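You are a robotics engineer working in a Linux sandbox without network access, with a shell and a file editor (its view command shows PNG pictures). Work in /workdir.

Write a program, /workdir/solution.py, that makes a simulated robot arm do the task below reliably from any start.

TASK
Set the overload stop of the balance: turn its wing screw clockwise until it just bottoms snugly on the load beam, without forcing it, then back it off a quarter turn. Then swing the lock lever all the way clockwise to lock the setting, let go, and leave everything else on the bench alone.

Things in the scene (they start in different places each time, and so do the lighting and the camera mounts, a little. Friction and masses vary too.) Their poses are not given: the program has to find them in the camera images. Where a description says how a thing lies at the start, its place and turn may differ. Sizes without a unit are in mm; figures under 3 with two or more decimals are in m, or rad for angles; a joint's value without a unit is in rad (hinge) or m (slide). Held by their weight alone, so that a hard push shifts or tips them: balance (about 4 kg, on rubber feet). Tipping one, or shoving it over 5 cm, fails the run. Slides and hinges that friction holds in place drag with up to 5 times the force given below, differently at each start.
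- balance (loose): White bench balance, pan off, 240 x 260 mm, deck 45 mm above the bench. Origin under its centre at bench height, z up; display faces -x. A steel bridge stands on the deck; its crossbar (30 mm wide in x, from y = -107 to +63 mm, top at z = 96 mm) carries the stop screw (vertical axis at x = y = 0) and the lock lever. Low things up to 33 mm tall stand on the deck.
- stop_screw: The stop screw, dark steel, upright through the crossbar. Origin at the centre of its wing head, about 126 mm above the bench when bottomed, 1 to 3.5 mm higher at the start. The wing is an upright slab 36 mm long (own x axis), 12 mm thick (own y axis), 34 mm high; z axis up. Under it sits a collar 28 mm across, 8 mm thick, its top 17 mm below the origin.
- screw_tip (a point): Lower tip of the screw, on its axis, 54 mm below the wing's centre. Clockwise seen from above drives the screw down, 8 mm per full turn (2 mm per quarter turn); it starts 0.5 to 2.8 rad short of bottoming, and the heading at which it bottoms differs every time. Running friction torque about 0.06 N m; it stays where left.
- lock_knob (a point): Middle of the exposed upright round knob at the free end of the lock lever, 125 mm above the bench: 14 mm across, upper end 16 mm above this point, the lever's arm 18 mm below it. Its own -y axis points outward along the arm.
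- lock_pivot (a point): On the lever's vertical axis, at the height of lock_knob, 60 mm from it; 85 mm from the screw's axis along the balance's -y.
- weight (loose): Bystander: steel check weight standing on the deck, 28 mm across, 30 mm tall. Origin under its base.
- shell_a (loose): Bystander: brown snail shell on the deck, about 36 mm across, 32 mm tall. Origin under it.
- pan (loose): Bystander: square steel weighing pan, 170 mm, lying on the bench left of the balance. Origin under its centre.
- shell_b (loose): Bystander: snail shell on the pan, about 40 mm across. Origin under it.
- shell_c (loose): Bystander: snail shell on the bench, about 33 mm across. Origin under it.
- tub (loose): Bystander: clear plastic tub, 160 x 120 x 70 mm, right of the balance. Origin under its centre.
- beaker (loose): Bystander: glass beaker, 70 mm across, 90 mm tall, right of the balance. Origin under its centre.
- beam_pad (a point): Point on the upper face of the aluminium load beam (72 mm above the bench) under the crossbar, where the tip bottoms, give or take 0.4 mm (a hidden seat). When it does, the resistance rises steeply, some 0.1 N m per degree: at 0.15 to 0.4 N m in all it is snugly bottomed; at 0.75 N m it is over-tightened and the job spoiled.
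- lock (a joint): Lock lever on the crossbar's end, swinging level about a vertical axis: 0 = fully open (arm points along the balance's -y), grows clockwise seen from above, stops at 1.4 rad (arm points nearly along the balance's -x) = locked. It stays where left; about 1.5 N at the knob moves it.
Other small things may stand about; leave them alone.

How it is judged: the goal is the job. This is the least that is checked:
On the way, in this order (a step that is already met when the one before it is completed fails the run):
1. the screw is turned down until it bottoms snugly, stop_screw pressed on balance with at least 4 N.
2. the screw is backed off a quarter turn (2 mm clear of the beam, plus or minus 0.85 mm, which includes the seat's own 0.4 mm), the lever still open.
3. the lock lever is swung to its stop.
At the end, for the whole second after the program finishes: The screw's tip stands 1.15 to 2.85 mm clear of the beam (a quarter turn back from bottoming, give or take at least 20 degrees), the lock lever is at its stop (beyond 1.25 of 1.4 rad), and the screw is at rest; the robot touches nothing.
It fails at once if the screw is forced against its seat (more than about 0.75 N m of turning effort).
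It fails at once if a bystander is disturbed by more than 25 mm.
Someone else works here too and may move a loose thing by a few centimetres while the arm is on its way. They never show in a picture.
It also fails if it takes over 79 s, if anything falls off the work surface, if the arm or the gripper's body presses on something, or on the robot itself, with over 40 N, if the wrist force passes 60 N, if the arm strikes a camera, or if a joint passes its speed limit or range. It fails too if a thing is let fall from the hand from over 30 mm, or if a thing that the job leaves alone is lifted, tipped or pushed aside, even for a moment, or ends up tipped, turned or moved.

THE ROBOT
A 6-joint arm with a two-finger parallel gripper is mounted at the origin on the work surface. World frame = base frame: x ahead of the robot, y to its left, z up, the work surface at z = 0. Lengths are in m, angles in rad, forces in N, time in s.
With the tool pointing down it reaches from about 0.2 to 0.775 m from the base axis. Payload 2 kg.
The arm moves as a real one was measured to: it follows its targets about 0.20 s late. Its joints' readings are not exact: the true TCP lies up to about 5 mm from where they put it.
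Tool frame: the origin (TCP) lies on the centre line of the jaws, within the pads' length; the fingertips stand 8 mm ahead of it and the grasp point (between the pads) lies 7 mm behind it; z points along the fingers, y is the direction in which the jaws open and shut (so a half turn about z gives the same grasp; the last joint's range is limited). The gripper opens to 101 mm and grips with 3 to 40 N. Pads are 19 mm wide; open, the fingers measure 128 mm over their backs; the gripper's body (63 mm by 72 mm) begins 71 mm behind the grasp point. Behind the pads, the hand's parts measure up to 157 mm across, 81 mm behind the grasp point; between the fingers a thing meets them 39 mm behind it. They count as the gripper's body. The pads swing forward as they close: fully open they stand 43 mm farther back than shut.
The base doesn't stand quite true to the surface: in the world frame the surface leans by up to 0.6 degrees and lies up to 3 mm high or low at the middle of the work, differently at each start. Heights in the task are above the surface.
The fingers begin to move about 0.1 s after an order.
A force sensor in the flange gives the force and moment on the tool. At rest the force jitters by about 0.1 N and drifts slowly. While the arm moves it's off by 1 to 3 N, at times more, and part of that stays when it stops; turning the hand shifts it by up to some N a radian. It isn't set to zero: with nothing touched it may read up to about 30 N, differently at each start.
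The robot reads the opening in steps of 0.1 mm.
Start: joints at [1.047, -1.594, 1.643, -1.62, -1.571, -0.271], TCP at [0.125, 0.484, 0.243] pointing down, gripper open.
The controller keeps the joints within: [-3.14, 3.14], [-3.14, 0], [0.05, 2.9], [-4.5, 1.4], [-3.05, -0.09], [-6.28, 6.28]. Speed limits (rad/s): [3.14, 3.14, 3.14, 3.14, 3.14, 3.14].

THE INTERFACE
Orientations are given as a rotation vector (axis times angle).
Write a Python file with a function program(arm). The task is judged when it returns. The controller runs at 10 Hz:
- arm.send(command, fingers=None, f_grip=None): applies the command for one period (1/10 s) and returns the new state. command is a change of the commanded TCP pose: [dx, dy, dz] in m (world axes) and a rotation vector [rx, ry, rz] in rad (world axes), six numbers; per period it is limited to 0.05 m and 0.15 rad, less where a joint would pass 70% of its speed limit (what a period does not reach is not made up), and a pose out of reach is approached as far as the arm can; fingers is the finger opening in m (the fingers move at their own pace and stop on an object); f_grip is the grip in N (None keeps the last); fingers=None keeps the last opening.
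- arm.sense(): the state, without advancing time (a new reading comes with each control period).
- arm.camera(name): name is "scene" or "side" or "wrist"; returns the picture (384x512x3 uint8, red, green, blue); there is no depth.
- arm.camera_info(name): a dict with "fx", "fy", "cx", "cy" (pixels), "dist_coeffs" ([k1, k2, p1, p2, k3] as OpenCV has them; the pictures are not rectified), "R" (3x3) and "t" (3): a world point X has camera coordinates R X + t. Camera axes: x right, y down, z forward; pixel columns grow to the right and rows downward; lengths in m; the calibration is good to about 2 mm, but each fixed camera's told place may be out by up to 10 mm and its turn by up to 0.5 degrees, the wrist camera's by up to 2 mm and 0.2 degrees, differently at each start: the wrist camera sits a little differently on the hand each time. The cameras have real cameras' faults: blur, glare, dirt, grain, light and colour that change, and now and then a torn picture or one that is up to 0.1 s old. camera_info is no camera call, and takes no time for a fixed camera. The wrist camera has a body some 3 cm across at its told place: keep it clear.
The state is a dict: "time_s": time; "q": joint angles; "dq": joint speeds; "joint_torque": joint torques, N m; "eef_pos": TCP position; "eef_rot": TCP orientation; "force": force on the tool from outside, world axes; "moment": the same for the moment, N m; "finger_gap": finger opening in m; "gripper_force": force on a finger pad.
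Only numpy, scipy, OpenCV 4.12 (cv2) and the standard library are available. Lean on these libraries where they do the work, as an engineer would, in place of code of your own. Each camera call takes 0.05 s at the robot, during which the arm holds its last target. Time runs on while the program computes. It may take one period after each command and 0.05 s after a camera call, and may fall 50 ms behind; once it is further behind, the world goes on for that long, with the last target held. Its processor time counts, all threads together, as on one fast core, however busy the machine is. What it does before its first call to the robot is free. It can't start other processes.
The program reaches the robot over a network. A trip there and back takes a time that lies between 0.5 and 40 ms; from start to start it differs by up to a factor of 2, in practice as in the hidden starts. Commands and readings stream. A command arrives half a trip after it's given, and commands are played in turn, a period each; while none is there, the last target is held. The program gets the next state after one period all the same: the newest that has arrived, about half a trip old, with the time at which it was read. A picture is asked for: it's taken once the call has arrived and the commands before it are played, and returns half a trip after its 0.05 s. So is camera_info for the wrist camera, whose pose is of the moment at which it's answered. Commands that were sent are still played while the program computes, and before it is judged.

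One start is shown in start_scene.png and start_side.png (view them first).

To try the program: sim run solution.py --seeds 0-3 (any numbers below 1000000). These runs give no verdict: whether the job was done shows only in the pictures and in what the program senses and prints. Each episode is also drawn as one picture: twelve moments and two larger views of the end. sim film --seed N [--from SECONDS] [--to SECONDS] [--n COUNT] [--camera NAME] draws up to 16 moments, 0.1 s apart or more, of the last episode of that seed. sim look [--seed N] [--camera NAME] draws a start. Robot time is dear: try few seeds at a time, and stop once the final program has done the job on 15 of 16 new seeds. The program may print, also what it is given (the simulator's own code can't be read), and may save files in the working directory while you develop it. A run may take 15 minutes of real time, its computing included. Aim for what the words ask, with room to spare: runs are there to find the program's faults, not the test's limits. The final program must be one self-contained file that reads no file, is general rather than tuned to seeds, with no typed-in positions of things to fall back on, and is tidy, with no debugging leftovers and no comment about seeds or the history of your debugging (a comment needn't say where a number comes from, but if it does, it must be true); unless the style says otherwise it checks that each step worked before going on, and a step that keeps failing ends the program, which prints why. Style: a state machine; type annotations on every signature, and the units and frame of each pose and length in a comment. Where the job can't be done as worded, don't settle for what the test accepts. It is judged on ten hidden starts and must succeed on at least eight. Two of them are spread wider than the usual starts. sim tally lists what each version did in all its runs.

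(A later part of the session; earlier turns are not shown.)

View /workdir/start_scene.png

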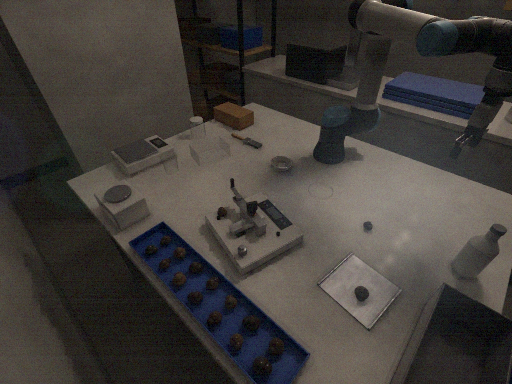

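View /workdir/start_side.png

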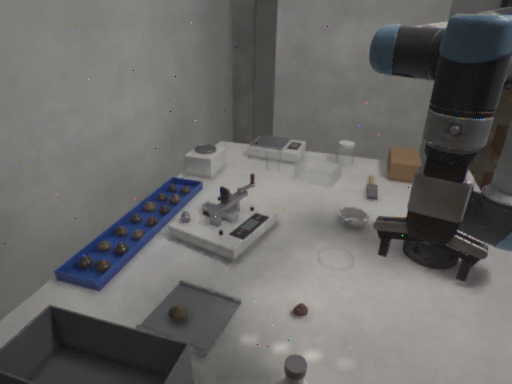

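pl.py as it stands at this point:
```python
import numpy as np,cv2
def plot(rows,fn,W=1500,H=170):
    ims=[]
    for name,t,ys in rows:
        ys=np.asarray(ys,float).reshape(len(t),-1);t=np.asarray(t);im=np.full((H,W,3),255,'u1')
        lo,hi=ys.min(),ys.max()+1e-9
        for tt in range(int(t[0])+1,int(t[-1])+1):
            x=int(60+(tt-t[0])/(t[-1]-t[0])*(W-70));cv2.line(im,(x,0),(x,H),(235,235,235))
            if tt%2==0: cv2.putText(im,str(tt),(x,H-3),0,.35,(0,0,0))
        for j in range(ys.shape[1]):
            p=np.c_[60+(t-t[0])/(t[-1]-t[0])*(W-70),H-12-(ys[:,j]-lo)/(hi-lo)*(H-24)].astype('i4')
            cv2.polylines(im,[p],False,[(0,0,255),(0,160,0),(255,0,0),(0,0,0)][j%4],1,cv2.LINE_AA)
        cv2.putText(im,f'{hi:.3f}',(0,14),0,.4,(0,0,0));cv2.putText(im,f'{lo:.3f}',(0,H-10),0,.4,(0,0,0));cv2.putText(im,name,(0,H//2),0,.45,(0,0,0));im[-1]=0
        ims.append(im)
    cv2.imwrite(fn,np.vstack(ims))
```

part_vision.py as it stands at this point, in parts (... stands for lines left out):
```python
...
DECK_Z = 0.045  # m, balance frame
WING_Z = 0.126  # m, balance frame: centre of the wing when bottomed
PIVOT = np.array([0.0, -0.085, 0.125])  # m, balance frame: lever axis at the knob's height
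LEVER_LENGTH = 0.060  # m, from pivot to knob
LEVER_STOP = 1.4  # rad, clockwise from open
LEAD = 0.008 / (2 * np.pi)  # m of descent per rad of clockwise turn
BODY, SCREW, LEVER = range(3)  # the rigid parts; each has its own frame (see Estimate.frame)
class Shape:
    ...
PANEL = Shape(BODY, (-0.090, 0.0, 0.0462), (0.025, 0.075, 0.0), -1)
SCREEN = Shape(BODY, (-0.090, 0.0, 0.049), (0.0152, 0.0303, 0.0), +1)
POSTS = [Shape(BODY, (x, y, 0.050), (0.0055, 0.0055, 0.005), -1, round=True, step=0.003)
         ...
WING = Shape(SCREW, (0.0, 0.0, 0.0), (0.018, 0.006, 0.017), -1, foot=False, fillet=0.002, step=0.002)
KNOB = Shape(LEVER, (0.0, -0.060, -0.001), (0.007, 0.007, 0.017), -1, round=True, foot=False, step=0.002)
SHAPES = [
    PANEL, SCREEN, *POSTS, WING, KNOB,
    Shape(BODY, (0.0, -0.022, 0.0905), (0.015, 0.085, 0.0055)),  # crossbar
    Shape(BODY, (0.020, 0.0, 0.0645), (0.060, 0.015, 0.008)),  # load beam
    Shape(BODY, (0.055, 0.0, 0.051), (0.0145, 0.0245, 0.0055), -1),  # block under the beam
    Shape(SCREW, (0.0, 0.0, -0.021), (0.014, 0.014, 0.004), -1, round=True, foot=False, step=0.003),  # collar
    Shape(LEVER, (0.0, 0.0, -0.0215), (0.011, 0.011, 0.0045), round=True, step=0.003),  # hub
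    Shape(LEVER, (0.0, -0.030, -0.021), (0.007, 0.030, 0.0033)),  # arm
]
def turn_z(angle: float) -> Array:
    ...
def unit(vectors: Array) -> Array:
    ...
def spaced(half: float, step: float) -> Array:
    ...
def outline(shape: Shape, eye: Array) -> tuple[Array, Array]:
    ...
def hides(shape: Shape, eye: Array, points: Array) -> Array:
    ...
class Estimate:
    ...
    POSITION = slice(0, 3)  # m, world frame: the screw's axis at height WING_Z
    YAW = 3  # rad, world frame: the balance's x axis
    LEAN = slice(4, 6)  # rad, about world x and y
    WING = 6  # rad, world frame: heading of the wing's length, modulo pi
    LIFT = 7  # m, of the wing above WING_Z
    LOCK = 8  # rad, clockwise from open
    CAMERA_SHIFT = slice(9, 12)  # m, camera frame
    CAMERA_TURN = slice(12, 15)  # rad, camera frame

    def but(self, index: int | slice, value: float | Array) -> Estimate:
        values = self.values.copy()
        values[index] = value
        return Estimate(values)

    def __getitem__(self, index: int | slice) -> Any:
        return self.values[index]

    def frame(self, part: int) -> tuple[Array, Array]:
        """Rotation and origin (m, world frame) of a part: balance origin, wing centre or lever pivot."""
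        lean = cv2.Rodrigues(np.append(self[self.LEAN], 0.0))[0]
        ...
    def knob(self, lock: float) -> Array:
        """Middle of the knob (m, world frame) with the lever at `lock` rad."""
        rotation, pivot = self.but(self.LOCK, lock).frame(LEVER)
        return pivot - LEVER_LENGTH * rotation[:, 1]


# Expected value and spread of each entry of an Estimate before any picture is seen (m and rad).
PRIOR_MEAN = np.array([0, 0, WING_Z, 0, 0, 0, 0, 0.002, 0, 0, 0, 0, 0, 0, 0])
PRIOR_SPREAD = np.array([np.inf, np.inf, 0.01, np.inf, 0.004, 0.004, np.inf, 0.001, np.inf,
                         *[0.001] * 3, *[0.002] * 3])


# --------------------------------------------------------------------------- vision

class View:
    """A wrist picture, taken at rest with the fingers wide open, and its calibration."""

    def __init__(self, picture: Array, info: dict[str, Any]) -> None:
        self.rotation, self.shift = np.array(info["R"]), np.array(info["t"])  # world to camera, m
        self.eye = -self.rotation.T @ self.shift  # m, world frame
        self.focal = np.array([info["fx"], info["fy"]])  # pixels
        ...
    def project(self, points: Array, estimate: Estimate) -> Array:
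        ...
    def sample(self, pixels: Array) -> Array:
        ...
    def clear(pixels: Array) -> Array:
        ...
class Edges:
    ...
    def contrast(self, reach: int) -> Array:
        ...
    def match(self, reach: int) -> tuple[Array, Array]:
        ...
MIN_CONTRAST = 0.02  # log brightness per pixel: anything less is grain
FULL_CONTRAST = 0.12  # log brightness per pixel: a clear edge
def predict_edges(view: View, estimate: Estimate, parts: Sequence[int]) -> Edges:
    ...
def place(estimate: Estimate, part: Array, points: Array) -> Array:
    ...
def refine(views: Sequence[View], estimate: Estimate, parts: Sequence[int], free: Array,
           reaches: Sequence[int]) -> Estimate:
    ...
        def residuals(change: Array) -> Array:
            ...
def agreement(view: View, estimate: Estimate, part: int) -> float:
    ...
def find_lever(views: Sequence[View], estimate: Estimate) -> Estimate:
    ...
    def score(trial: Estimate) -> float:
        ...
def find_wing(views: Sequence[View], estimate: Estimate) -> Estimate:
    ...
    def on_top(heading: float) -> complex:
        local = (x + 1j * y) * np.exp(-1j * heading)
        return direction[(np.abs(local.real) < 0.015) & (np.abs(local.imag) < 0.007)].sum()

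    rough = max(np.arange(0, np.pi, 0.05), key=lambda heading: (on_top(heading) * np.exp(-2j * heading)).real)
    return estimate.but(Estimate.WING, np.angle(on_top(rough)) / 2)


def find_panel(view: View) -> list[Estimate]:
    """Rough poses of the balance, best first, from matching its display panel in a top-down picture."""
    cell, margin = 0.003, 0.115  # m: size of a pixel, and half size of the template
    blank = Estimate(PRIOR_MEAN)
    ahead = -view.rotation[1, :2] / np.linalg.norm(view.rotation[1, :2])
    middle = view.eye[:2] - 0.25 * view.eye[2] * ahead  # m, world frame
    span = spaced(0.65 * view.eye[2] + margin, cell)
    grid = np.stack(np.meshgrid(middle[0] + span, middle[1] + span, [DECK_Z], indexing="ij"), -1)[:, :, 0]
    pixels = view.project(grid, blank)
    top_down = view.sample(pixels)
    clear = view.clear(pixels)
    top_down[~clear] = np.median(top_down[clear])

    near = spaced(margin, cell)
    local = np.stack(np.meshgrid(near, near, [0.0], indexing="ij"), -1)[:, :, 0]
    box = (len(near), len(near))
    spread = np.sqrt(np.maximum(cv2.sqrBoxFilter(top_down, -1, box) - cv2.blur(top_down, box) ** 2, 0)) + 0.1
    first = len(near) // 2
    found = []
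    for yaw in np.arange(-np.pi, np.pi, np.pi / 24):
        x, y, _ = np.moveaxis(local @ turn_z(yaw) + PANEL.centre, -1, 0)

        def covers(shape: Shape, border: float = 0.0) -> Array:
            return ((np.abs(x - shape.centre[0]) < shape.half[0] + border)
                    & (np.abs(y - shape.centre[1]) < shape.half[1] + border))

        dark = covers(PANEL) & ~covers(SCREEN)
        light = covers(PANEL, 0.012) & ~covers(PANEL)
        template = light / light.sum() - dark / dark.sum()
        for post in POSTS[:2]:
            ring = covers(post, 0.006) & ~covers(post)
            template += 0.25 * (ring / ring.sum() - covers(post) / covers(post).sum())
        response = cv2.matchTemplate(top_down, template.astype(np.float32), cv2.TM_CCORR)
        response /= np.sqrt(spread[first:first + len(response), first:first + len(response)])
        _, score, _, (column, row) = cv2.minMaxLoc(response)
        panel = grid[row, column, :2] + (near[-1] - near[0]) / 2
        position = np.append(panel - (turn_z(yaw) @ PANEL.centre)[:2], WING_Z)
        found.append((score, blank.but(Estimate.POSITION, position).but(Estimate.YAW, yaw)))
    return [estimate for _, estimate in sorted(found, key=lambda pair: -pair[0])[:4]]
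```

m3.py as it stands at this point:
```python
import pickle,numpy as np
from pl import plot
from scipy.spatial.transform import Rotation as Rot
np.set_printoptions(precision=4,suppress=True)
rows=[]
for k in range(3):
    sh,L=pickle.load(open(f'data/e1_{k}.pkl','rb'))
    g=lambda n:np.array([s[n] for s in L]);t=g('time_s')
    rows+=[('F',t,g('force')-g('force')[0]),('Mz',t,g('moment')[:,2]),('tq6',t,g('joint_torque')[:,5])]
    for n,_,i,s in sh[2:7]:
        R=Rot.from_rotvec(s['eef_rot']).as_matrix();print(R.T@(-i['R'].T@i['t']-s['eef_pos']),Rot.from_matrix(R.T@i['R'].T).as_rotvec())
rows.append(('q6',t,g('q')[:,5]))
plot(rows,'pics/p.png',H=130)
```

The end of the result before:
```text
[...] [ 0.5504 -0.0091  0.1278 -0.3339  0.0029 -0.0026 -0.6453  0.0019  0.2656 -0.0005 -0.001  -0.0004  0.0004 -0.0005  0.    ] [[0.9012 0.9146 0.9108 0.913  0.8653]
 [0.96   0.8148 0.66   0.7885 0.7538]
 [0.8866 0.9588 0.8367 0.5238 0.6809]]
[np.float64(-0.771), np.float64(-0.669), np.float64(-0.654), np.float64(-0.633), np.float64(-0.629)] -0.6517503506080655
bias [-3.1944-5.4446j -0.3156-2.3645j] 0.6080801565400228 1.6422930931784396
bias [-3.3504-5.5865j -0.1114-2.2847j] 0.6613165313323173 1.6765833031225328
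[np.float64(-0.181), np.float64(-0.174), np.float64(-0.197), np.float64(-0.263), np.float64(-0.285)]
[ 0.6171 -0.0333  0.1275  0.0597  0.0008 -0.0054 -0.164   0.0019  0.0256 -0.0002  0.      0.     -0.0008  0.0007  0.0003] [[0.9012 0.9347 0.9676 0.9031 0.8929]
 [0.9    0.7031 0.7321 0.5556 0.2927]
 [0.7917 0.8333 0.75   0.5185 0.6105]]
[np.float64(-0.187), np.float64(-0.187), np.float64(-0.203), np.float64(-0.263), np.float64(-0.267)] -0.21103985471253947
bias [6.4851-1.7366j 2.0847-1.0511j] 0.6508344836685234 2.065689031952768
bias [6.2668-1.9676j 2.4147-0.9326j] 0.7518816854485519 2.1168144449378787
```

```bash
cd /workdir; cat > head.py <<'E'
"""Sets the overload stop of a bench balance and locks it.

The wrist camera finds the balance by fitting a model of its edges to pictures. The hand then
takes the wing screw, follows it down until the turning effort rises, backs it off a quarter turn,
and pushes the lock lever round to its stop.

Units are m, rad, N and s. Poses are in the world (robot base) frame unless a comment says otherwise.
The hand always points down, so its pose is a position and a yaw: the heading of the tool's x axis.
"""
from __future__ import annotations

from dataclasses import dataclass
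from enum import Enum, auto
from typing import Any, Callable, Sequence

import cv2
import numpy as np
from scipy.optimize import least_squares

Array = np.ndarray


class StepFailed(Exception):
    """A step did not have its effect; it may be tried again."""


class GiveUp(Exception):
    """It is not safe or not possible to go on."""


E
cat > part_ctl.py <<'E'


# --------------------------------------------------------------------------- the hand

PERIOD = 0.1  # s
TRAVEL_SPEED = 0.45  # m/s, peak
TURN_SPEED = 1.4  # rad/s, peak
WIDE_OPEN = 0.101  # m, finger opening
BUMP_FORCE = 18.0  # N: a move that should be free stops at this


def nearest(angle: float, to: float, period: float = 2 * np.pi) -> float:
    """`angle` plus the multiple of `period` that brings it closest to `to` (rad)."""
    return float(angle + period * np.round((to - angle) / period))


class Hand:
    """The arm as a downward hand with a commanded pose and a zeroed force sensor."""

    def __init__(self, arm: Any) -> None:
        self.arm = arm
        self.state = arm.sense()
        self.yaw = 0.0  # rad, world frame, commanded
        self.yaw = self.actual_yaw
        self.position = np.array(self.state["eef_pos"])  # m, world frame, commanded
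        self.unloaded = [(self.yaw, self.state["force"])]  # yaw and reading with nothing touched
        self.fixed_bias = np.array(self.state["force"])  # N, world frame
        self.turning_bias = np.zeros(3)  # N, turns with the hand

    @property
    def time(self) -> float:
        return self.state["time_s"]

    @property
    def gap(self) -> float:
        """Finger opening, m."""
        return self.state["finger_gap"]

    @property
    def actual_yaw(self) -> float:
        """Measured yaw (rad, world frame), on the same turn as the commanded one."""
        rotation = cv2.Rodrigues(np.array(self.state["eef_rot"]))[0]
        return nearest(np.arctan2(rotation[1, 0], rotation[0, 0]), self.yaw)

    @property
    def force(self) -> Array:
        """Force on the hand from outside (N, world frame)."""
        return self.state["force"] - self.fixed_bias - turn_z(self.actual_yaw) @ self.turning_bias

    @property
    def effort(self) -> Array:
        """Clockwise turning effort (N m, not zeroed) as the force sensor and the last joint read it."""
        return np.array([self.state["moment"][2], self.state["joint_torque"][5]])

    def step(self, shift: Array | None = None, turn: float = 0.0, fingers: float | None = None,
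             grip: float | None = None) -> None:
        """One period: moves by `shift` (m, world frame) and `turn` (rad, anticlockwise from above)."""
        shift = np.zeros(3) if shift is None else shift
        self.state = self.arm.send(np.r_[shift, 0.0, 0.0, turn], fingers, grip)
        self.position = self.position + shift
        self.yaw += turn

    def rest(self, periods: int) -> None:
        for _ in range(periods):
            self.step()

    def learn_bias(self) -> None:
        """Fits the sensor's bias, part fixed and part turning with the hand, to the unloaded readings."""
        design = np.vstack([np.hstack([np.eye(3), turn_z(yaw)[:, :2]]) for yaw, _ in self.unloaded])
        readings = np.concatenate([force for _, force in self.unloaded])
        bias = np.linalg.solve(design.T @ design + np.diag([0, 0, 0, 0.1, 0.1]), design.T @ readings)
        self.fixed_bias, self.turning_bias = bias[:3], np.append(bias[3:], 0.0)

    def tare(self) -> None:
        """Takes the present force as zero; nothing may be touched."""
        self.fixed_bias = self.fixed_bias + self.force

    def move(self, position: Array, yaw: float, speed: float = TRAVEL_SPEED) -> None:
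        """Moves through free space to `position` (m, world frame) and `yaw` (rad), and settles."""
        shift, turn = position - self.position, yaw - self.yaw
        cruise = max(np.linalg.norm(shift) / speed, abs(turn) / TURN_SPEED)  # s at peak speed
        ramp = int(np.clip(np.ceil(np.sqrt(cruise) * 4), 1, 4))  # periods
        shares = np.convolve(np.ones(max(1, int(np.ceil(cruise / PERIOD)))), np.ones(ramp))
        for share in np.r_[shares / shares.sum(), np.zeros(10)]:
            self.step(share * shift, share * turn)
            if np.linalg.norm(self.force) > BUMP_FORCE:
                self.step(self.state["eef_pos"] - self.position)
                raise GiveUp("the hand met something on its way")
            self.unloaded.append((self.actual_yaw, self.state["force"]))
            self.learn_bias()
            if share == 0 and np.abs(self.state["dq"]).max() < 0.01:
                break
        if np.linalg.norm(self.state["eef_pos"] - position) > 0.002 or abs(self.actual_yaw - yaw) > 0.02:
            self.position, self.yaw = np.array(self.state["eef_pos"]), self.actual_yaw
            raise StepFailed("the arm did not reach its target")

    def set_fingers(self, opening: float, grip: float) -> None:
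        """Opens or shuts the fingers to `opening` (m) in free space."""
        for _ in range(25):
            self.step(fingers=opening, grip=grip)
            if abs(self.gap - opening) < 0.002:
                return
            if np.linalg.norm(self.force) > BUMP_FORCE:
                break
        raise StepFailed(f"the fingers stopped at {self.gap * 1000:.0f} mm")

    def give_way(self) -> Array:
        """A small shift (m, world frame) that relieves the force on the hand."""
        force = self.force
        excess = force - np.clip(force, -FORCE_DEADBAND, FORCE_DEADBAND)
        return np.clip(COMPLIANCE * excess, -0.0005, 0.0005)

    def look(self) -> View:
        return View(self.arm.camera("wrist"), self.arm.camera_info("wrist"))


FORCE_DEADBAND = 1.0  # N
COMPLIANCE = 1.5e-5  # m per N and period


# --------------------------------------------------------------------------- the job

TIME_LIMIT = 76.0  # s: no step is begun after this
MAX_FAILURES = 3  # of any one step

# Places to search the bench from: TCP position in m, world frame.
SURVEY_POSES = [np.array(p) for p in ((0.56, 0.07, 0.42), (0.54, -0.15, 0.42), (0.42, 0.20, 0.42))]
INSPECT_HEIGHT = 0.085  # m, of the TCP above the wing's centre
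CLEAR_HEIGHT = 0.040  # m, of the TCP above the wing's centre: even shut fingers clear wing and knob
GRASP_HEIGHT = -0.001  # m, of the TCP above the wing's centre
MIN_AGREEMENT = 0.6  # share of the body's edges that must be found in a picture

LIGHT_GRIP = 6.0  # N
FIRM_GRIP = 25.0  # N
SEEK_SPEED = 0.12  # rad/s
CREEP_SPEED = 0.025  # rad/s
RUN_IN = 0.2  # rad: well short of the seat, in which the running friction builds up
MAX_TURN = 3.2  # rad
SEAT_RISE = 0.05  # N m above the running effort: the tip has landed
SNUG_RISE = 0.09  # N m above the running effort
SNUG_EFFORT = 0.2  # N m in all
MAX_EFFORT = 0.5  # N m in all
BACK_OFF = np.pi / 2  # rad
BACK_OFF_SPEED = 0.7  # rad/s

KNOB_GAP = 0.021  # m, finger opening round the knob
SWING_SPEED = 0.45  # rad/s
LANDING_SPEED = 0.08  # rad/s
STOP_RISE = 4.0  # N above the lever's drag: it is at its stop


class State(Enum):
    SURVEY = auto()
    INSPECT = auto()
    APPROACH_WING = auto()
    GRASP_WING = auto()
    BOTTOM_SCREW = auto()
    BACK_OFF = auto()
    CHECK_SCREW = auto()
    APPROACH_KNOB = auto()
    SWING_LEVER = auto()
    CHECK_LEVER = auto()
    DONE = auto()


class Job:
    """The state machine. Each step checks its own effect and returns the next state."""

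    def __init__(self, arm: Any) -> None:
        self.hand = Hand(arm)
        self.estimate = Estimate(PRIOR_MEAN)
        self.views: list[View] = []  # close views since the balance last moved
        self.failures = {state: 0 for state in State}
        self.idle_effort = np.zeros(2)  # N m, with nothing held
        self.seat_heading: float | None = None  # rad, world frame: of the wing when bottomed
        # For each state: its step, and the state to go on from if the step fails.
        self.steps: dict[State, tuple[Callable[[], State], State]] = {
            State.SURVEY: (self.survey, State.SURVEY),
            State.INSPECT: (self.inspect, State.SURVEY),
            State.APPROACH_WING: (self.approach_wing, State.INSPECT),
            State.GRASP_WING: (self.grasp_wing, State.INSPECT),
            State.BOTTOM_SCREW: (self.bottom_screw, State.INSPECT),
            State.BACK_OFF: (self.back_off, State.INSPECT),
            State.CHECK_SCREW: (self.check_screw, State.INSPECT),
            State.APPROACH_KNOB: (self.approach_knob, State.APPROACH_KNOB),
            State.SWING_LEVER: (self.swing_lever, State.APPROACH_KNOB),
            State.CHECK_LEVER: (self.check_lever, State.APPROACH_KNOB),
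        }

    def run(self) -> None:
        state = State.SURVEY
        try:
            while state is not State.DONE:
                if self.hand.time > TIME_LIMIT:
                    raise GiveUp("out of time")
                step, fallback = self.steps[state]
                try:
                    state = step()
                except StepFailed as failure:
                    self.report(f"{state.name} failed: {failure}")
                    self.failures[state] += 1
                    if self.failures[state] >= MAX_FAILURES:
                        raise GiveUp("the step keeps failing") from failure
                    self.withdraw()
                    state = fallback
            self.report("the stop is set and locked")
        except GiveUp as reason:
            self.report(f"stopped in {state.name}: {reason}")
        self.withdraw()

    def report(self, message: str) -> None:
        print(f"[{self.hand.time:4.1f} s] {message}")

    def above(self, height: float) -> Array:
        """The point (m, world frame) `height` m above the wing's centre."""
        return self.estimate.frame(SCREW)[1] + [0.0, 0.0, height]

    def release(self) -> None:
        """Opens the fingers wide, which also draws their tips back above the wing and the knob."""
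        self.hand.set_fingers(WIDE_OPEN, FIRM_GRIP)

    def withdraw(self) -> None:
        """Lets go and rises clear of the balance."""
        hand = self.hand
        rise = max(0.0, self.above(CLEAR_HEIGHT)[2] - hand.position[2])
        hand.step(fingers=WIDE_OPEN, grip=FIRM_GRIP)
        hand.rest(3)
        for _ in range(5):
            hand.step(np.array([0.0, 0.0, rise / 5]))
        hand.rest(4)

    def observe(self) -> View:
        """Takes a picture that shows the balance, and follows the balance if it has been moved."""
        for _ in range(3):
            view = self.hand.look()
            tracked = refine([view], self.estimate, (BODY,), FLAT_POSE, (8, 5, 3))
            if agreement(view, tracked, BODY) < MIN_AGREEMENT:
                tracked = locate(view, self.estimate)
            if tracked is not None:
                change = tracked.values - self.estimate.values
                if np.hypot(*change[:2]) > 0.004 or abs(change[Estimate.YAW]) > 0.02:
                    self.views.clear()
                self.estimate = tracked.but(Estimate.WING, tracked[Estimate.WING] + change[Estimate.YAW])
                return view
            self.hand.rest(1)
        raise StepFailed("the balance is not in the picture")

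    def measure(self) -> None:
        """Adds a close view, and fits the balance, wing, lever and camera seat to the latest ones."""
        view = self.observe()
        self.views = [*self.views[-2:], view]
        self.estimate = refine(self.views, self.estimate, (BODY,), BODY_AND_CAMERA, (4, 3))
        self.estimate = find_wing(self.views, self.estimate)
        if len(self.views) == 1:
            self.estimate = find_lever(self.views, self.estimate)
        self.estimate = refine(self.views, self.estimate, (BODY, SCREW, LEVER), EVERYTHING, (3, 2))

    def survey(self) -> State:
        self.hand.move(SURVEY_POSES[self.failures[State.SURVEY]], 0.0)
        for _ in range(2):
            found = locate(self.hand.look(), self.estimate)
            if found is not None:
                self.estimate = found
                self.views.clear()
                return State.INSPECT
        raise StepFailed("no balance in sight")

    def inspect(self) -> State:
        """Looks at the whole bridge from close by."""
        self.hand.move(self.above(INSPECT_HEIGHT), nearest(self.estimate[Estimate.YAW], 0.0))
        self.views.clear()
        self.measure()
        return State.APPROACH_WING

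    def approach_wing(self) -> State:
        """Comes down over the wing with open fingers, until a picture shows the hand to be in place."""
        hand = self.hand
        yaw = nearest(self.estimate[Estimate.WING], 0.6 * np.pi, np.pi)
        hand.move(self.above(CLEAR_HEIGHT), yaw)
        for _ in range(4):
            self.measure()
            target = self.above(GRASP_HEIGHT)
            in_place = np.linalg.norm(target - hand.position) < 0.002
            hand.move(target, nearest(self.estimate[Estimate.WING], hand.yaw, np.pi), speed=0.15)
            if in_place:
                return State.GRASP_WING
        raise StepFailed("the pictures do not agree on where the wing is")

    def grasp_wing(self) -> State:
        """Shuts the fingers gently, letting the wing centre the hand, and then grips firmly."""
        hand = self.hand
        hand.tare()
        hand.set_fingers(0.024, FIRM_GRIP)
        idle = []
        for _ in range(3):
            idle.append(hand.effort)
            hand.step(grip=LIGHT_GRIP)
        self.idle_effort = np.mean(idle, axis=0)
        for grip, periods in ((LIGHT_GRIP, 10), (FIRM_GRIP, 6)):
            for _ in range(periods):
                hand.step(hand.give_way(), fingers=0.0, grip=grip)
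        self.check_hold()
        return State.BOTTOM_SCREW if self.seat_heading is None else State.BACK_OFF

    def check_hold(self) -> None:
        if abs(self.hand.gap - 2 * WING.half[1]) > 0.004:
            raise StepFailed(f"the fingers are {self.hand.gap * 1000:.1f} mm apart, not flat on the wing")
        if np.linalg.norm(self.hand.force) > BUMP_FORCE:
            raise StepFailed("the hand is straining against the screw")

    def turn_screw(self, angle: float) -> float:
        """One period: follows the thread by `angle` rad clockwise. Returns the clockwise effort, N m."""
        self.hand.step(self.hand.give_way() - [0.0, 0.0, LEAD * angle], -angle)
        self.check_hold()
        return float(np.mean(self.hand.effort - self.idle_effort))

    def bottom_screw(self) -> State:
        """Turns clockwise until the effort rises above the running friction, then creeps on until snug."""
        hand = self.hand
        start = hand.yaw
        efforts: list[float] = []
        while start - hand.yaw < MAX_TURN and hand.time < TIME_LIMIT:
            efforts.append(self.turn_screw(SEEK_SPEED * PERIOD))
            if start - hand.yaw < RUN_IN:
                continue
            running = float(np.median(efforts[-12:-3]))
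            if efforts[-1] - running > SEAT_RISE and self.snug(running):
                self.seat_heading = hand.actual_yaw
                self.report(f"bottomed after {start - hand.yaw:.2f} rad")
                return State.BACK_OFF
        raise GiveUp("the screw did not bottom")

    def snug(self, running: float) -> bool:
        """Stops, and tightens in small steps. False if the rise over `running` (N m) was not the seat."""
        for _ in range(4):
            effort = np.mean([self.turn_screw(0.0) for _ in range(5)][-2:])
            if effort > max(running + SNUG_RISE, SNUG_EFFORT):
                self.report(f"snug at {effort:.2f} N m; running friction {running:.2f} N m")
                return True
            self.turn_screw(0.01)
        return False

    def back_off(self) -> State:
        """Turns the held wing to a quarter turn anticlockwise of the seat."""
        hand = self.hand
        angle = nearest(self.seat_heading + BACK_OFF - hand.yaw, np.pi / 4, np.pi)
        shares = np.convolve(np.ones(1 + int(abs(angle) / (BACK_OFF_SPEED * PERIOD))), np.ones(4))
        for share in np.r_[shares / shares.sum(), np.zeros(4)]:
            self.turn_screw(-share * angle)
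        return State.CHECK_SCREW

    def check_screw(self) -> State:
        self.release()
        self.hand.tare()
        view = self.observe()
        self.estimate = find_wing([view], self.estimate)
        backed = nearest(self.estimate[Estimate.WING] - self.seat_heading, BACK_OFF, np.pi)
        self.report(f"the wing is seen {np.degrees(backed):.0f} degrees back from the seat")
        if abs(backed - BACK_OFF) > np.radians(15):
            raise StepFailed("that is not a quarter turn")
        return State.APPROACH_KNOB

    def knob_yaw(self, lock: float) -> float:
        """Yaw (rad) that puts the jaws across the lever at `lock` rad, the camera over the bridge."""
        return nearest(self.estimate[Estimate.YAW], 0.0) + np.pi / 2 - lock

    def approach_knob(self) -> State:
        """Brings the open fingers to either side of the knob and shuts them loosely round it."""
        hand = self.hand
        hand.move(np.append(hand.position[:2], self.above(CLEAR_HEIGHT)[2]), hand.yaw)
        for height in (CLEAR_HEIGHT, 0.0):  # m above the knob's middle
            lock = self.estimate[Estimate.LOCK]
            hand.move(self.estimate.knob(lock) + [0.0, 0.0, height], self.knob_yaw(lock))
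            if height > 0:
                self.see_lever()
        hand.tare()
        hand.set_fingers(KNOB_GAP, FIRM_GRIP)
        return State.SWING_LEVER

    def see_lever(self) -> None:
        view = self.observe()
        self.estimate = find_lever([view], self.estimate)
        self.estimate = refine([view], self.estimate, (BODY, LEVER), np.append(FLAT_POSE, Estimate.LOCK), (3, 2))
        if agreement(view, self.estimate, LEVER) < 0.35:
            raise StepFailed("the lever is not to be made out")

    def swing_lever(self) -> State:
        """Pushes the knob round with the trailing pad until the force rises at the stop."""
        hand = self.hand
        play = (hand.gap / 2 - KNOB.half[0]) / LEVER_LENGTH  # rad by which the hand leads the lever
        angle = self.estimate[Estimate.LOCK]  # rad, of the hand along the knob's arc
        landing = LEVER_STOP + play - 0.07
        pushes: list[float] = []
        drag = None
        while angle < LEVER_STOP + play + 0.12:
            advance = PERIOD * np.clip(2.5 * (landing - angle), LANDING_SPEED, SWING_SPEED)
            hand.step(self.estimate.knob(angle + advance) - self.estimate.knob(angle), -advance)
            angle += advance
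            ahead = unit(self.estimate.knob(angle + 0.01) - self.estimate.knob(angle))
            pushes.append(float(-hand.force @ ahead))
            if np.linalg.norm(hand.force) > BUMP_FORCE:
                raise StepFailed("the lever is stuck")
            if angle > landing:
                drag = float(np.median(pushes[-10:])) if drag is None else drag
                if pushes[-1] > drag + STOP_RISE:
                    self.report(f"the lever met its stop at {angle - play:.2f} rad; drag {drag:.1f} N")
                    hand.step(-0.001 * ahead)
                    return State.CHECK_LEVER
        raise StepFailed("no stop was felt")

    def check_lever(self) -> State:
        self.release()
        self.see_lever()
        self.report(f"the lever is seen at {self.estimate[Estimate.LOCK]:.2f} rad")
        if self.estimate[Estimate.LOCK] < LEVER_STOP - 0.07:
            raise StepFailed("the lever is short of its stop")
        return State.DONE


def program(arm: Any) -> None:
    cv2.setNumThreads(1)
    Job(arm).run()
E
python3 - <<'E'
s=open('part_vision.py').read()
s=s.replace('''                         *[0.001] * 3, *[0.002] * 3])
''','''                         *[0.001] * 3, *[0.002] * 3])

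# Sets of entries to fit.
FLAT_POSE = np.array([0, 1, Estimate.YAW])
BODY_AND_CAMERA = np.r_[0:6, 9:15]
EVERYTHING = np.arange(15)
''')
s=s.replace('''def find_panel(view: View) -> list[Estimate]:
    """Rough poses of the balance, best first, from matching its display panel in a top-down picture."""''','''def find_panel(view: View) -> list[Array]:
    """Rough x, y (m, world frame) and yaw of the balance, best first, from matching its display panel."""''')
s=s.replace('''        position = np.append(panel - (turn_z(yaw) @ PANEL.centre)[:2], WING_Z)
        found.append((score, blank.but(Estimate.POSITION, position).but(Estimate.YAW, yaw)))
    return [estimate for _, estimate in sorted(found, key=lambda pair: -pair[0])[:4]]
''','''        found.append((score, np.append(panel - (turn_z(yaw) @ PANEL.centre)[:2], yaw)))
    return [pose for _, pose in sorted(found, key=lambda pair: -pair[0])[:6]]


def locate(view: View, estimate: Estimate) -> Estimate | None:
    """`estimate` with the balance put where the view shows it, or None if it is not found."""
    fits = [refine([view], estimate.but(FLAT_POSE, pose), (BODY,), FLAT_POSE, (8, 5, 3))
            for pose in find_panel(view)]
    best = max(fits, key=lambda fit: agreement(view, fit, BODY))
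    return best if agreement(view, best, BODY) >= MIN_AGREEMENT else None
''')
s=s.replace('index: int | slice, value','index: int | slice | Array, value').replace('index: int | slice)','index: int | slice | Array)')
open('part_vision.py','w').write(s)
E
cat head.py part_vision.py part_ctl.py > solution.py
cat > wrap.py <<'E'

_program=program
def program(arm):
    import pickle,os
    L=[];P=[]
    class W:
        def send(s,c,fingers=None,f_grip=None):
            r=arm.send(c,fingers,f_grip);L.append(dict(r,cmd=np.array(c),F=J[0].hand.force));return r
        def sense(s): return arm.sense()
        def camera(s,n): P.append([arm.camera(n),None,J[0].estimate.values,len(L)]);return P[-1][0]
        def camera_info(s,n): P[-1][1]=arm.camera_info(n);return P[-1][1]
    cv2.setNumThreads(1);J=[Job(W())]
    try: J[0].run()
    finally:
        k=len([f for f in os.listdir('data') if f.startswith('r_')])
        print('log',k);pickle.dump((L,P,J[0].estimate.values),open(f'data/r_{k}.pkl','wb'))
E
cat > go.sh <<'E'
cat solution.py wrap.py > dev.py; cp solution.py vis.py; for s in "$@"; do sim run dev.py --seeds $s; done
E
cat > show.py <<'E'
import sys,pickle,numpy as np
from pl import plot
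L,P,e=pickle.load(open(f'data/r_{sys.argv[1]}.pkl','rb'))
if len(sys.argv)>2: L=[s for s in L if float(sys.argv[2])<s['time_s']<float(sys.argv[3])]
g=lambda n:np.array([s[n] for s in L]);t=g('time_s')
plot([('F',t,g('F')),('Mz,tq6',t,np.c_[g('moment')[:,2]-g('moment')[0,2],g('joint_torque')[:,5]]),('Mxy',t,g('moment')[:,:2]),('q6',t,g('q')[:,5]),('gap',t,np.minimum(g('finger_gap'),.03)*1000),('gf',t,g('gripper_force')),('pos',t,(g('eef_pos')-g('eef_pos')[-1])*1000)],'pics/p.png',H=190)
E
sh go.sh 1; python3 show.py 0
```

View /workdir/pics/p.png

```text
seed 1: ran (38.49 s, 0.74 s of it while the program computed)
  peaks (forces smoothed over 0.04 s; joint_speed as a share of its limit): {'wrist_N': 11.85, 'joint_speed': 0.43}
  printed:
    [21.7 s] snug at 0.21 N m; running friction -0.03 N m
    [21.7 s] bottomed after 1.23 rad
    [25.6 s] the wing is seen 89 degrees back from the seat
    [34.6 s] the lever met its stop at 1.46 rad; drag 5.1 N
    [35.6 s] the lever is seen at 1.40 rad
    [35.6 s] the stop is set and locked
    log 0
seed 1 drawn, picture: /workdir/pics/film_5_1.png
1 run
```

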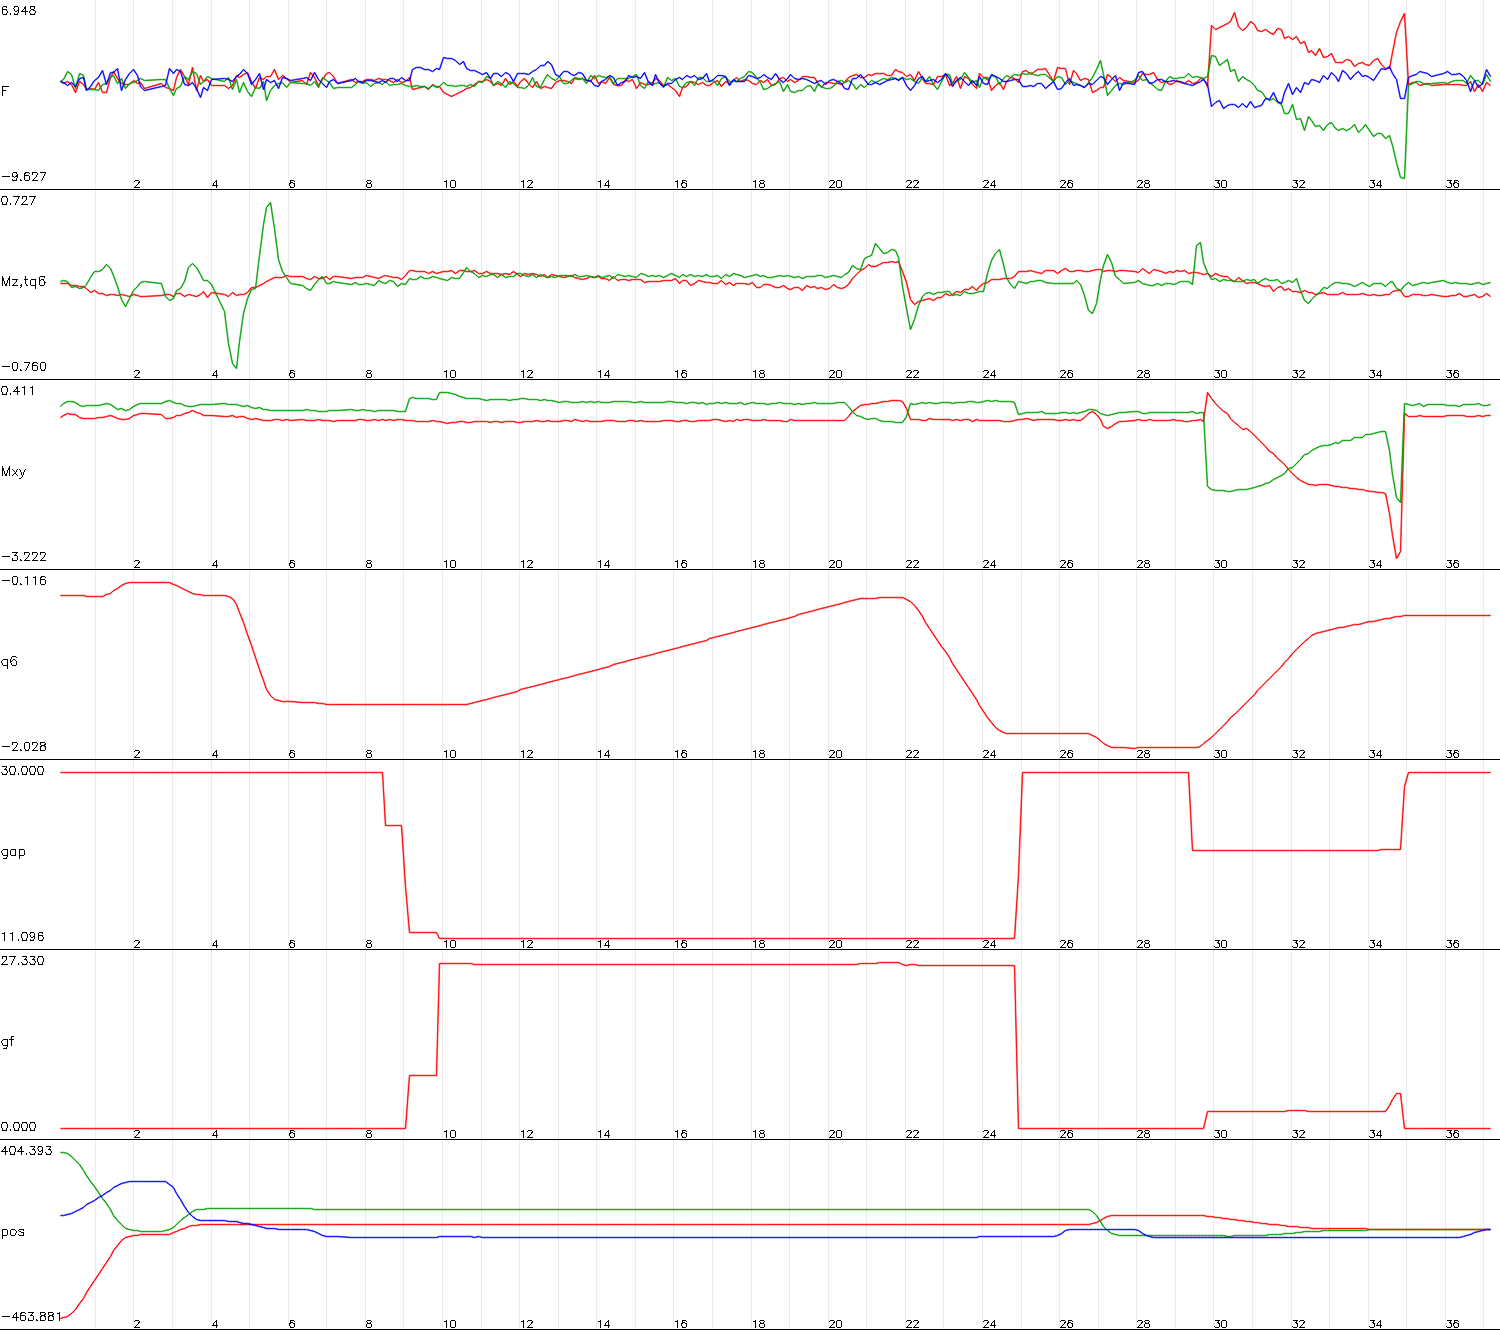

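```bash
cd /workdir; cat > tab.py <<'E'
import sys,pickle,numpy as np
np.set_printoptions(precision=2,suppress=True)
L,P,e=pickle.load(open(f'data/r_{sys.argv[1]}.pkl','rb'))
for s in L:
    if float(sys.argv[2])<s['time_s']<float(sys.argv[3]): print(f"{s['time_s']:.2f} cmd {s['cmd'][5]:.3f} q6 {np.degrees(s['q'][5]):.2f} Mz {s['moment'][2]:.3f} tq {s['joint_torque'][5]:.3f} gap {s['finger_gap']*1e3:.1f} gf {s['gripper_force']:.1f}",s['F'],s['cmd'][:3]*1e3)
E
python3 tab.py 0 8 11.5;echo; python3 tab.py 0 19.5 22.5; echo; python3 tab.py 0 33.8 35.2
```

View /workdir/pics/film_5_1.png

```text
8.03 cmd 0.000 q6 -87.34 Mz -0.114 tq 0.000 gap 88.5 gf 0.0 [ 0.16 -0.13  0.11] [0. 0. 0.]
8.13 cmd 0.000 q6 -87.34 Mz -0.119 tq -0.011 gap 76.4 gf 0.0 [ 0.21 -0.47  0.09] [0. 0. 0.]
8.23 cmd 0.000 q6 -87.34 Mz -0.131 tq -0.017 gap 61.5 gf 0.0 [ 0.13 -0.16 -0.  ] [0. 0. 0.]
8.33 cmd 0.000 q6 -87.34 Mz -0.136 tq 0.021 gap 44.2 gf 0.0 [ 0.29 -0.11 -0.06] [0. 0. 0.]
8.43 cmd 0.000 q6 -87.34 Mz -0.124 tq 0.008 gap 30.2 gf 0.0 [ 0.23 -0.31  0.09] [0. 0. 0.]
8.53 cmd 0.000 q6 -87.34 Mz -0.113 tq -0.002 gap 23.9 gf 0.0 [ 0.23 -0.03 -0.11] [0. 0. 0.]
8.63 cmd 0.000 q6 -87.34 Mz -0.125 tq 0.025 gap 23.9 gf 0.0 [ 0.1  -0.38  0.29] [0. 0. 0.]
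8.73 cmd 0.000 q6 -87.34 Mz -0.130 tq 0.013 gap 23.9 gf 0.0 [-0.06 -0.28  0.3 ] [0. 0. 0.]
8.83 cmd 0.000 q6 -87.34 Mz -0.127 tq -0.028 gap 23.9 gf 0.0 [ 0.23 -0.26  0.04] [0. 0. 0.]
8.93 cmd 0.000 q6 -87.34 Mz -0.145 tq 0.000 gap 23.9 gf 0.0 [-0.06 -0.18  0.4 ] [0. 0. 0.]
9.03 cmd 0.000 q6 -87.34 Mz -0.114 tq -0.008 gap 16.9 gf 0.0 [-0.   -0.37  0.13] [0. 0. 0.]
9.13 cmd 0.000 q6 -87.35 Mz -0.065 tq 0.038 gap 11.7 gf 8.7 [ 0.38 -0.48  0.08] [0. 0. 0.]
9.23 cmd 0.000 q6 -87.35 Mz -0.064 tq 0.036 gap 11.7 gf 8.7 [-0.78 -0.48  1.17] [0. 0. 0.]
9.33 cmd 0.000 q6 -87.35 Mz -0.079 tq 0.036 gap 11.7 gf 8.7 [-0.69 -0.38  1.39] [0.   0.   0.01]
9.43 cmd 0.000 q6 -87.34 Mz -0.073 tq 0.062 gap 11.7 gf 8.7 [-0.59 -0.51  1.39] [0.   0.   0.01]
9.53 cmd 0.000 q6 -87.35 Mz -0.080 tq 0.043 gap 11.7 gf 8.7 [-0.48 -0.46  1.25] [0. 0. 0.]
9.63 cmd 0.000 q6 -87.35 Mz -0.091 tq 0.039 gap 11.7 gf 8.7 [-0.77 -0.64  1.19] [0. 0. 0.]
9.73 cmd 0.000 q6 -87.35 Mz -0.076 tq 0.058 gap 11.7 gf 8.7 [-0.31 -0.37  1.  ] [0. 0. 0.]
9.83 cmd 0.000 q6 -87.34 Mz -0.093 tq 0.050 gap 11.7 gf 8.7 [-0.64 -0.49  1.33] [0. 0. 0.]
9.93 cmd 0.000 q6 -87.35 Mz -0.080 tq 0.046 gap 11.1 gf 27.1 [-0.53 -0.47  1.21] [0. 0. 0.]
10.03 cmd 0.000 q6 -87.35 Mz -0.074 tq 0.036 gap 11.1 gf 27.1 [-1.1  -0.13  2.42] [-0.    0.    0.02]
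10.13 cmd 0.000 q6 -87.34 Mz -0.079 tq 0.027 gap 11.1 gf 27.1 [-1.26 -0.39  2.28] [-0.    0.    0.02]
10.23 cmd 0.000 q6 -87.35 Mz -0.069 tq 0.047 gap 11.1 gf 27.1 [-1.48 -0.42  2.27] [-0.01  0.    0.02]
10.33 cmd 0.000 q6 -87.35 Mz -0.090 tq 0.038 gap 11.1 gf 27.1 [-1.24 -0.5   2.12] [-0.    0.    0.02]
10.43 cmd 0.000 q6 -87.35 Mz -0.063 tq 0.043 gap 11.1 gf 27.1 [-1.1  -0.34  1.68] [-0.    0.    0.01]
10.53 cmd -0.012 q6 -87.34 Mz -0.064 tq 0.098 gap 11.1 gf 27.0 [-0.88 -0.39  1.98] [ 0.  0. -0.]
10.63 cmd -0.012 q6 -87.14 Mz -0.074 tq 0.141 gap 11.1 gf 27.0 [-0.74 -0.45  1.33] [ 0.    0.   -0.01]
10.73 cmd -0.012 q6 -86.68 Mz -0.076 tq 0.109 gap 11.1 gf 27.0 [-0.58 -0.3   1.07] [ 0.    0.   -0.01]
10.83 cmd -0.012 q6 -86.09 Mz -0.068 tq 0.085 gap 11.1 gf 27.0 [-0.26 -0.44  1.09] [ 0.    0.   -0.01]
10.93 cmd -0.012 q6 -85.44 Mz -0.098 tq 0.050 gap 11.1 gf 27.0 [0.05 0.02 0.93] [ 0.    0.   -0.02]
11.03 cmd -0.012 q6 -84.77 Mz -0.093 tq 0.068 gap 11.1 gf 27.0 [-0.02 -0.11  0.69] [ 0.    0.   -0.02]
11.13 cmd -0.012 q6 -84.08 Mz -0.078 tq 0.061 gap 11.1 gf 27.0 [0.2  0.53 0.88] [ 0.    0.   -0.02]
11.23 cmd -0.012 q6 -83.40 Mz -0.097 tq 0.078 gap 11.1 gf 27.0 [-0.03  0.32  0.36] [ 0.    0.   -0.02]
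11.33 cmd -0.012 q6 -82.71 Mz -0.097 tq 0.081 gap 11.1 gf 27.0 [-0.43 -0.44  0.78] [ 0.    0.   -0.02]
11.43 cmd -0.012 q6 -82.03 Mz -0.092 tq 0.050 gap 11.1 gf 27.0 [-0.17  0.04  0.83] [ 0.    0.   -0.02]

19.53 cmd -0.012 q6 -26.34 Mz -0.222 tq 0.058 gap 11.1 gf 26.9 [ 0.43 -0.44 -0.01] [ 0.    0.   -0.02]
19.63 cmd -0.012 q6 -25.65 Mz -0.211 tq 0.059 gap 11.1 gf 26.9 [ 0.42 -0.95 -0.19] [ 0.    0.   -0.02]
19.73 cmd -0.012 q6 -24.96 Mz -0.231 tq 0.066 gap 11.1 gf 26.9 [-0.1  -0.32 -0.01] [ 0.    0.   -0.02]
19.83 cmd -0.012 q6 -24.27 Mz -0.216 tq 0.071 gap 11.1 gf 26.9 [-0.63 -0.52  0.12] [ 0.    0.   -0.02]
19.93 cmd -0.012 q6 -23.58 Mz -0.236 tq 0.053 gap 11.1 gf 26.9 [-0.09 -0.73 -0.26] [ 0.    0.   -0.02]
20.03 cmd -0.012 q6 -22.90 Mz -0.232 tq 0.061 gap 11.1 gf 26.9 [-0.09 -0.68  0.09] [ 0.    0.   -0.02]
20.13 cmd -0.012 q6 -22.21 Mz -0.196 tq 0.072 gap 11.1 gf 26.9 [-0.22 -0.54  0.2 ] [ 0.    0.   -0.02]
20.23 cmd -0.012 q6 -21.52 Mz -0.218 tq 0.061 gap 11.1 gf 26.9 [-0.24 -0.04  0.02] [ 0.    0.   -0.02]
20.33 cmd -0.012 q6 -20.83 Mz -0.229 tq 0.055 gap 11.1 gf 26.9 [-0.25  0.07 -0.23] [ 0.    0.   -0.02]
20.43 cmd -0.012 q6 -20.15 Mz -0.223 tq 0.075 gap 11.1 gf 26.9 [-0.07 -0.06 -0.7 ] [ 0.    0.   -0.02]
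20.53 cmd -0.012 q6 -19.46 Mz -0.191 tq 0.096 gap 11.1 gf 26.9 [ 0.36  0.09 -0.81] [ 0.    0.   -0.02]
20.63 cmd -0.012 q6 -18.77 Mz -0.140 tq 0.160 gap 11.1 gf 26.9 [ 0.66 -0.21  0.29] [ 0.    0.   -0.02]
20.73 cmd -0.000 q6 -18.10 Mz -0.100 tq 0.128 gap 11.1 gf 27.0 [ 0.7  -0.81  0.27] [0. 0. 0.]
20.83 cmd -0.000 q6 -17.61 Mz -0.069 tq 0.124 gap 11.1 gf 27.0 [ 0.39 -0.32  0.74] [0. 0. 0.]
20.93 cmd -0.000 q6 -17.38 Mz -0.048 tq 0.219 gap 11.1 gf 27.1 [ 0.45 -0.6   0.21] [0. 0. 0.]
21.03 cmd -0.000 q6 -17.29 Mz -0.011 tq 0.238 gap 11.1 gf 27.1 [ 0.68 -0.18 -0.28] [0. 0. 0.]
21.13 cmd -0.000 q6 -17.25 Mz -0.030 tq 0.244 gap 11.1 gf 27.1 [ 0.56  0.07 -0.32] [0. 0. 0.]
21.23 cmd -0.010 q6 -17.23 Mz -0.033 tq 0.354 gap 11.1 gf 27.1 [ 0.78 -0.08 -0.1 ] [ 0.    0.   -0.01]
21.33 cmd -0.000 q6 -17.06 Mz -0.014 tq 0.310 gap 11.1 gf 27.2 [ 0.84  0.06 -0.28] [0. 0. 0.]
21.43 cmd -0.000 q6 -16.85 Mz 0.001 tq 0.268 gap 11.1 gf 27.3 [ 0.84  0.28 -0.08] [0. 0. 0.]
21.53 cmd -0.000 q6 -16.74 Mz 0.002 tq 0.278 gap 11.1 gf 27.3 [0.64 0.22 0.09] [0. 0. 0.]
21.63 cmd -0.000 q6 -16.68 Mz 0.014 tq 0.303 gap 11.1 gf 27.3 [0.64 0.36 0.17] [0. 0. 0.]
21.73 cmd -0.000 q6 -16.67 Mz 0.006 tq 0.292 gap 11.1 gf 27.3 [1.16 0.27 0.27] [0. 0. 0.]
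21.83 cmd 0.017 q6 -16.67 Mz 0.012 tq 0.233 gap 11.1 gf 27.3 [1.   0.2  0.12] [0.   0.   0.02]
21.93 cmd 0.034 q6 -16.95 Mz -0.076 tq -0.027 gap 11.1 gf 27.0 [0.94 0.41 0.39] [0.   0.   0.04]
22.03 cmd 0.051 q6 -17.89 Mz -0.171 tq -0.226 gap 11.1 gf 26.8 [ 0.48  0.26 -0.38] [0.   0.   0.07]
22.13 cmd 0.068 q6 -19.66 Mz -0.328 tq -0.411 gap 11.1 gf 26.8 [ 0.73  0.35 -0.93] [0.   0.   0.09]
22.23 cmd 0.068 q6 -22.36 Mz -0.370 tq -0.323 gap 11.1 gf 26.8 [ 0.09 -0.02 -0.4 ] [0.   0.   0.09]
22.33 cmd 0.068 q6 -25.74 Mz -0.343 tq -0.203 gap 11.1 gf 26.8 [ 0.99 -0.2   0.3 ] [0.   0.   0.09]
22.43 cmd 0.068 q6 -29.44 Mz -0.338 tq -0.122 gap 11.1 gf 26.8 [0.26 0.42 0.48] [0.   0.   0.09]

33.84 cmd -0.008 q6 -33.88 Mz -0.275 tq 0.010 gap 21.0 gf 2.7 [ 1.93 -4.68  0.48] [-0.22  0.43 -0.  ]
33.94 cmd -0.008 q6 -33.38 Mz -0.278 tq -0.014 gap 21.0 gf 2.7 [ 1.7  -4.24  0.65] [-0.22  0.43 -0.  ]
34.04 cmd -0.008 q6 -32.88 Mz -0.288 tq -0.030 gap 21.0 gf 2.7 [ 1.62 -4.84  0.4 ] [-0.21  0.43 -0.  ]
34.14 cmd -0.008 q6 -32.38 Mz -0.286 tq -0.001 gap 21.0 gf 2.7 [ 2.1  -5.5   0.14] [-0.21  0.43 -0.  ]
34.24 cmd -0.008 q6 -31.89 Mz -0.291 tq -0.001 gap 21.0 gf 2.7 [ 2.31 -5.16  0.68] [-0.21  0.43 -0.  ]
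34.34 cmd -0.008 q6 -31.39 Mz -0.294 tq 0.001 gap 21.2 gf 2.7 [ 1.67 -5.16  1.3 ] [-0.2   0.43 -0.  ]
34.44 cmd -0.008 q6 -30.89 Mz -0.281 tq -0.030 gap 21.2 gf 2.7 [ 1.31 -5.7   1.19] [-0.2   0.44 -0.  ]
34.54 cmd -0.008 q6 -30.39 Mz -0.283 tq 0.006 gap 21.2 gf 3.7 [ 1.33 -5.36  1.51] [-0.2   0.44 -0.  ]
34.64 cmd -0.008 q6 -29.89 Mz -0.259 tq 0.011 gap 21.2 gf 4.7 [ 2.89 -6.34  0.78] [-0.19  0.44 -0.  ]
34.74 cmd 0.000 q6 -29.40 Mz -0.242 tq -0.049 gap 21.2 gf 5.8 [ 4.87 -8.04  0.23] [ 0.39 -0.92  0.  ]
34.84 cmd 0.000 q6 -29.06 Mz -0.246 tq -0.066 gap 21.2 gf 5.6 [ 6.   -9.59 -1.66] [0. 0. 0.]
34.94 cmd 0.000 q6 -28.93 Mz -0.301 tq -0.023 gap 28.3 gf 0.0 [ 6.8  -9.63 -1.72] [0. 0. 0.]
35.04 cmd 0.000 q6 -28.88 Mz -0.297 tq 0.002 gap 41.0 gf 0.0 [-0.25 -0.35  0.38] [0. 0. 0.]
35.14 cmd 0.000 q6 -28.86 Mz -0.286 tq -0.017 gap 53.7 gf 0.0 [-0.1  -0.18  0.57] [0. 0. 0.]
```

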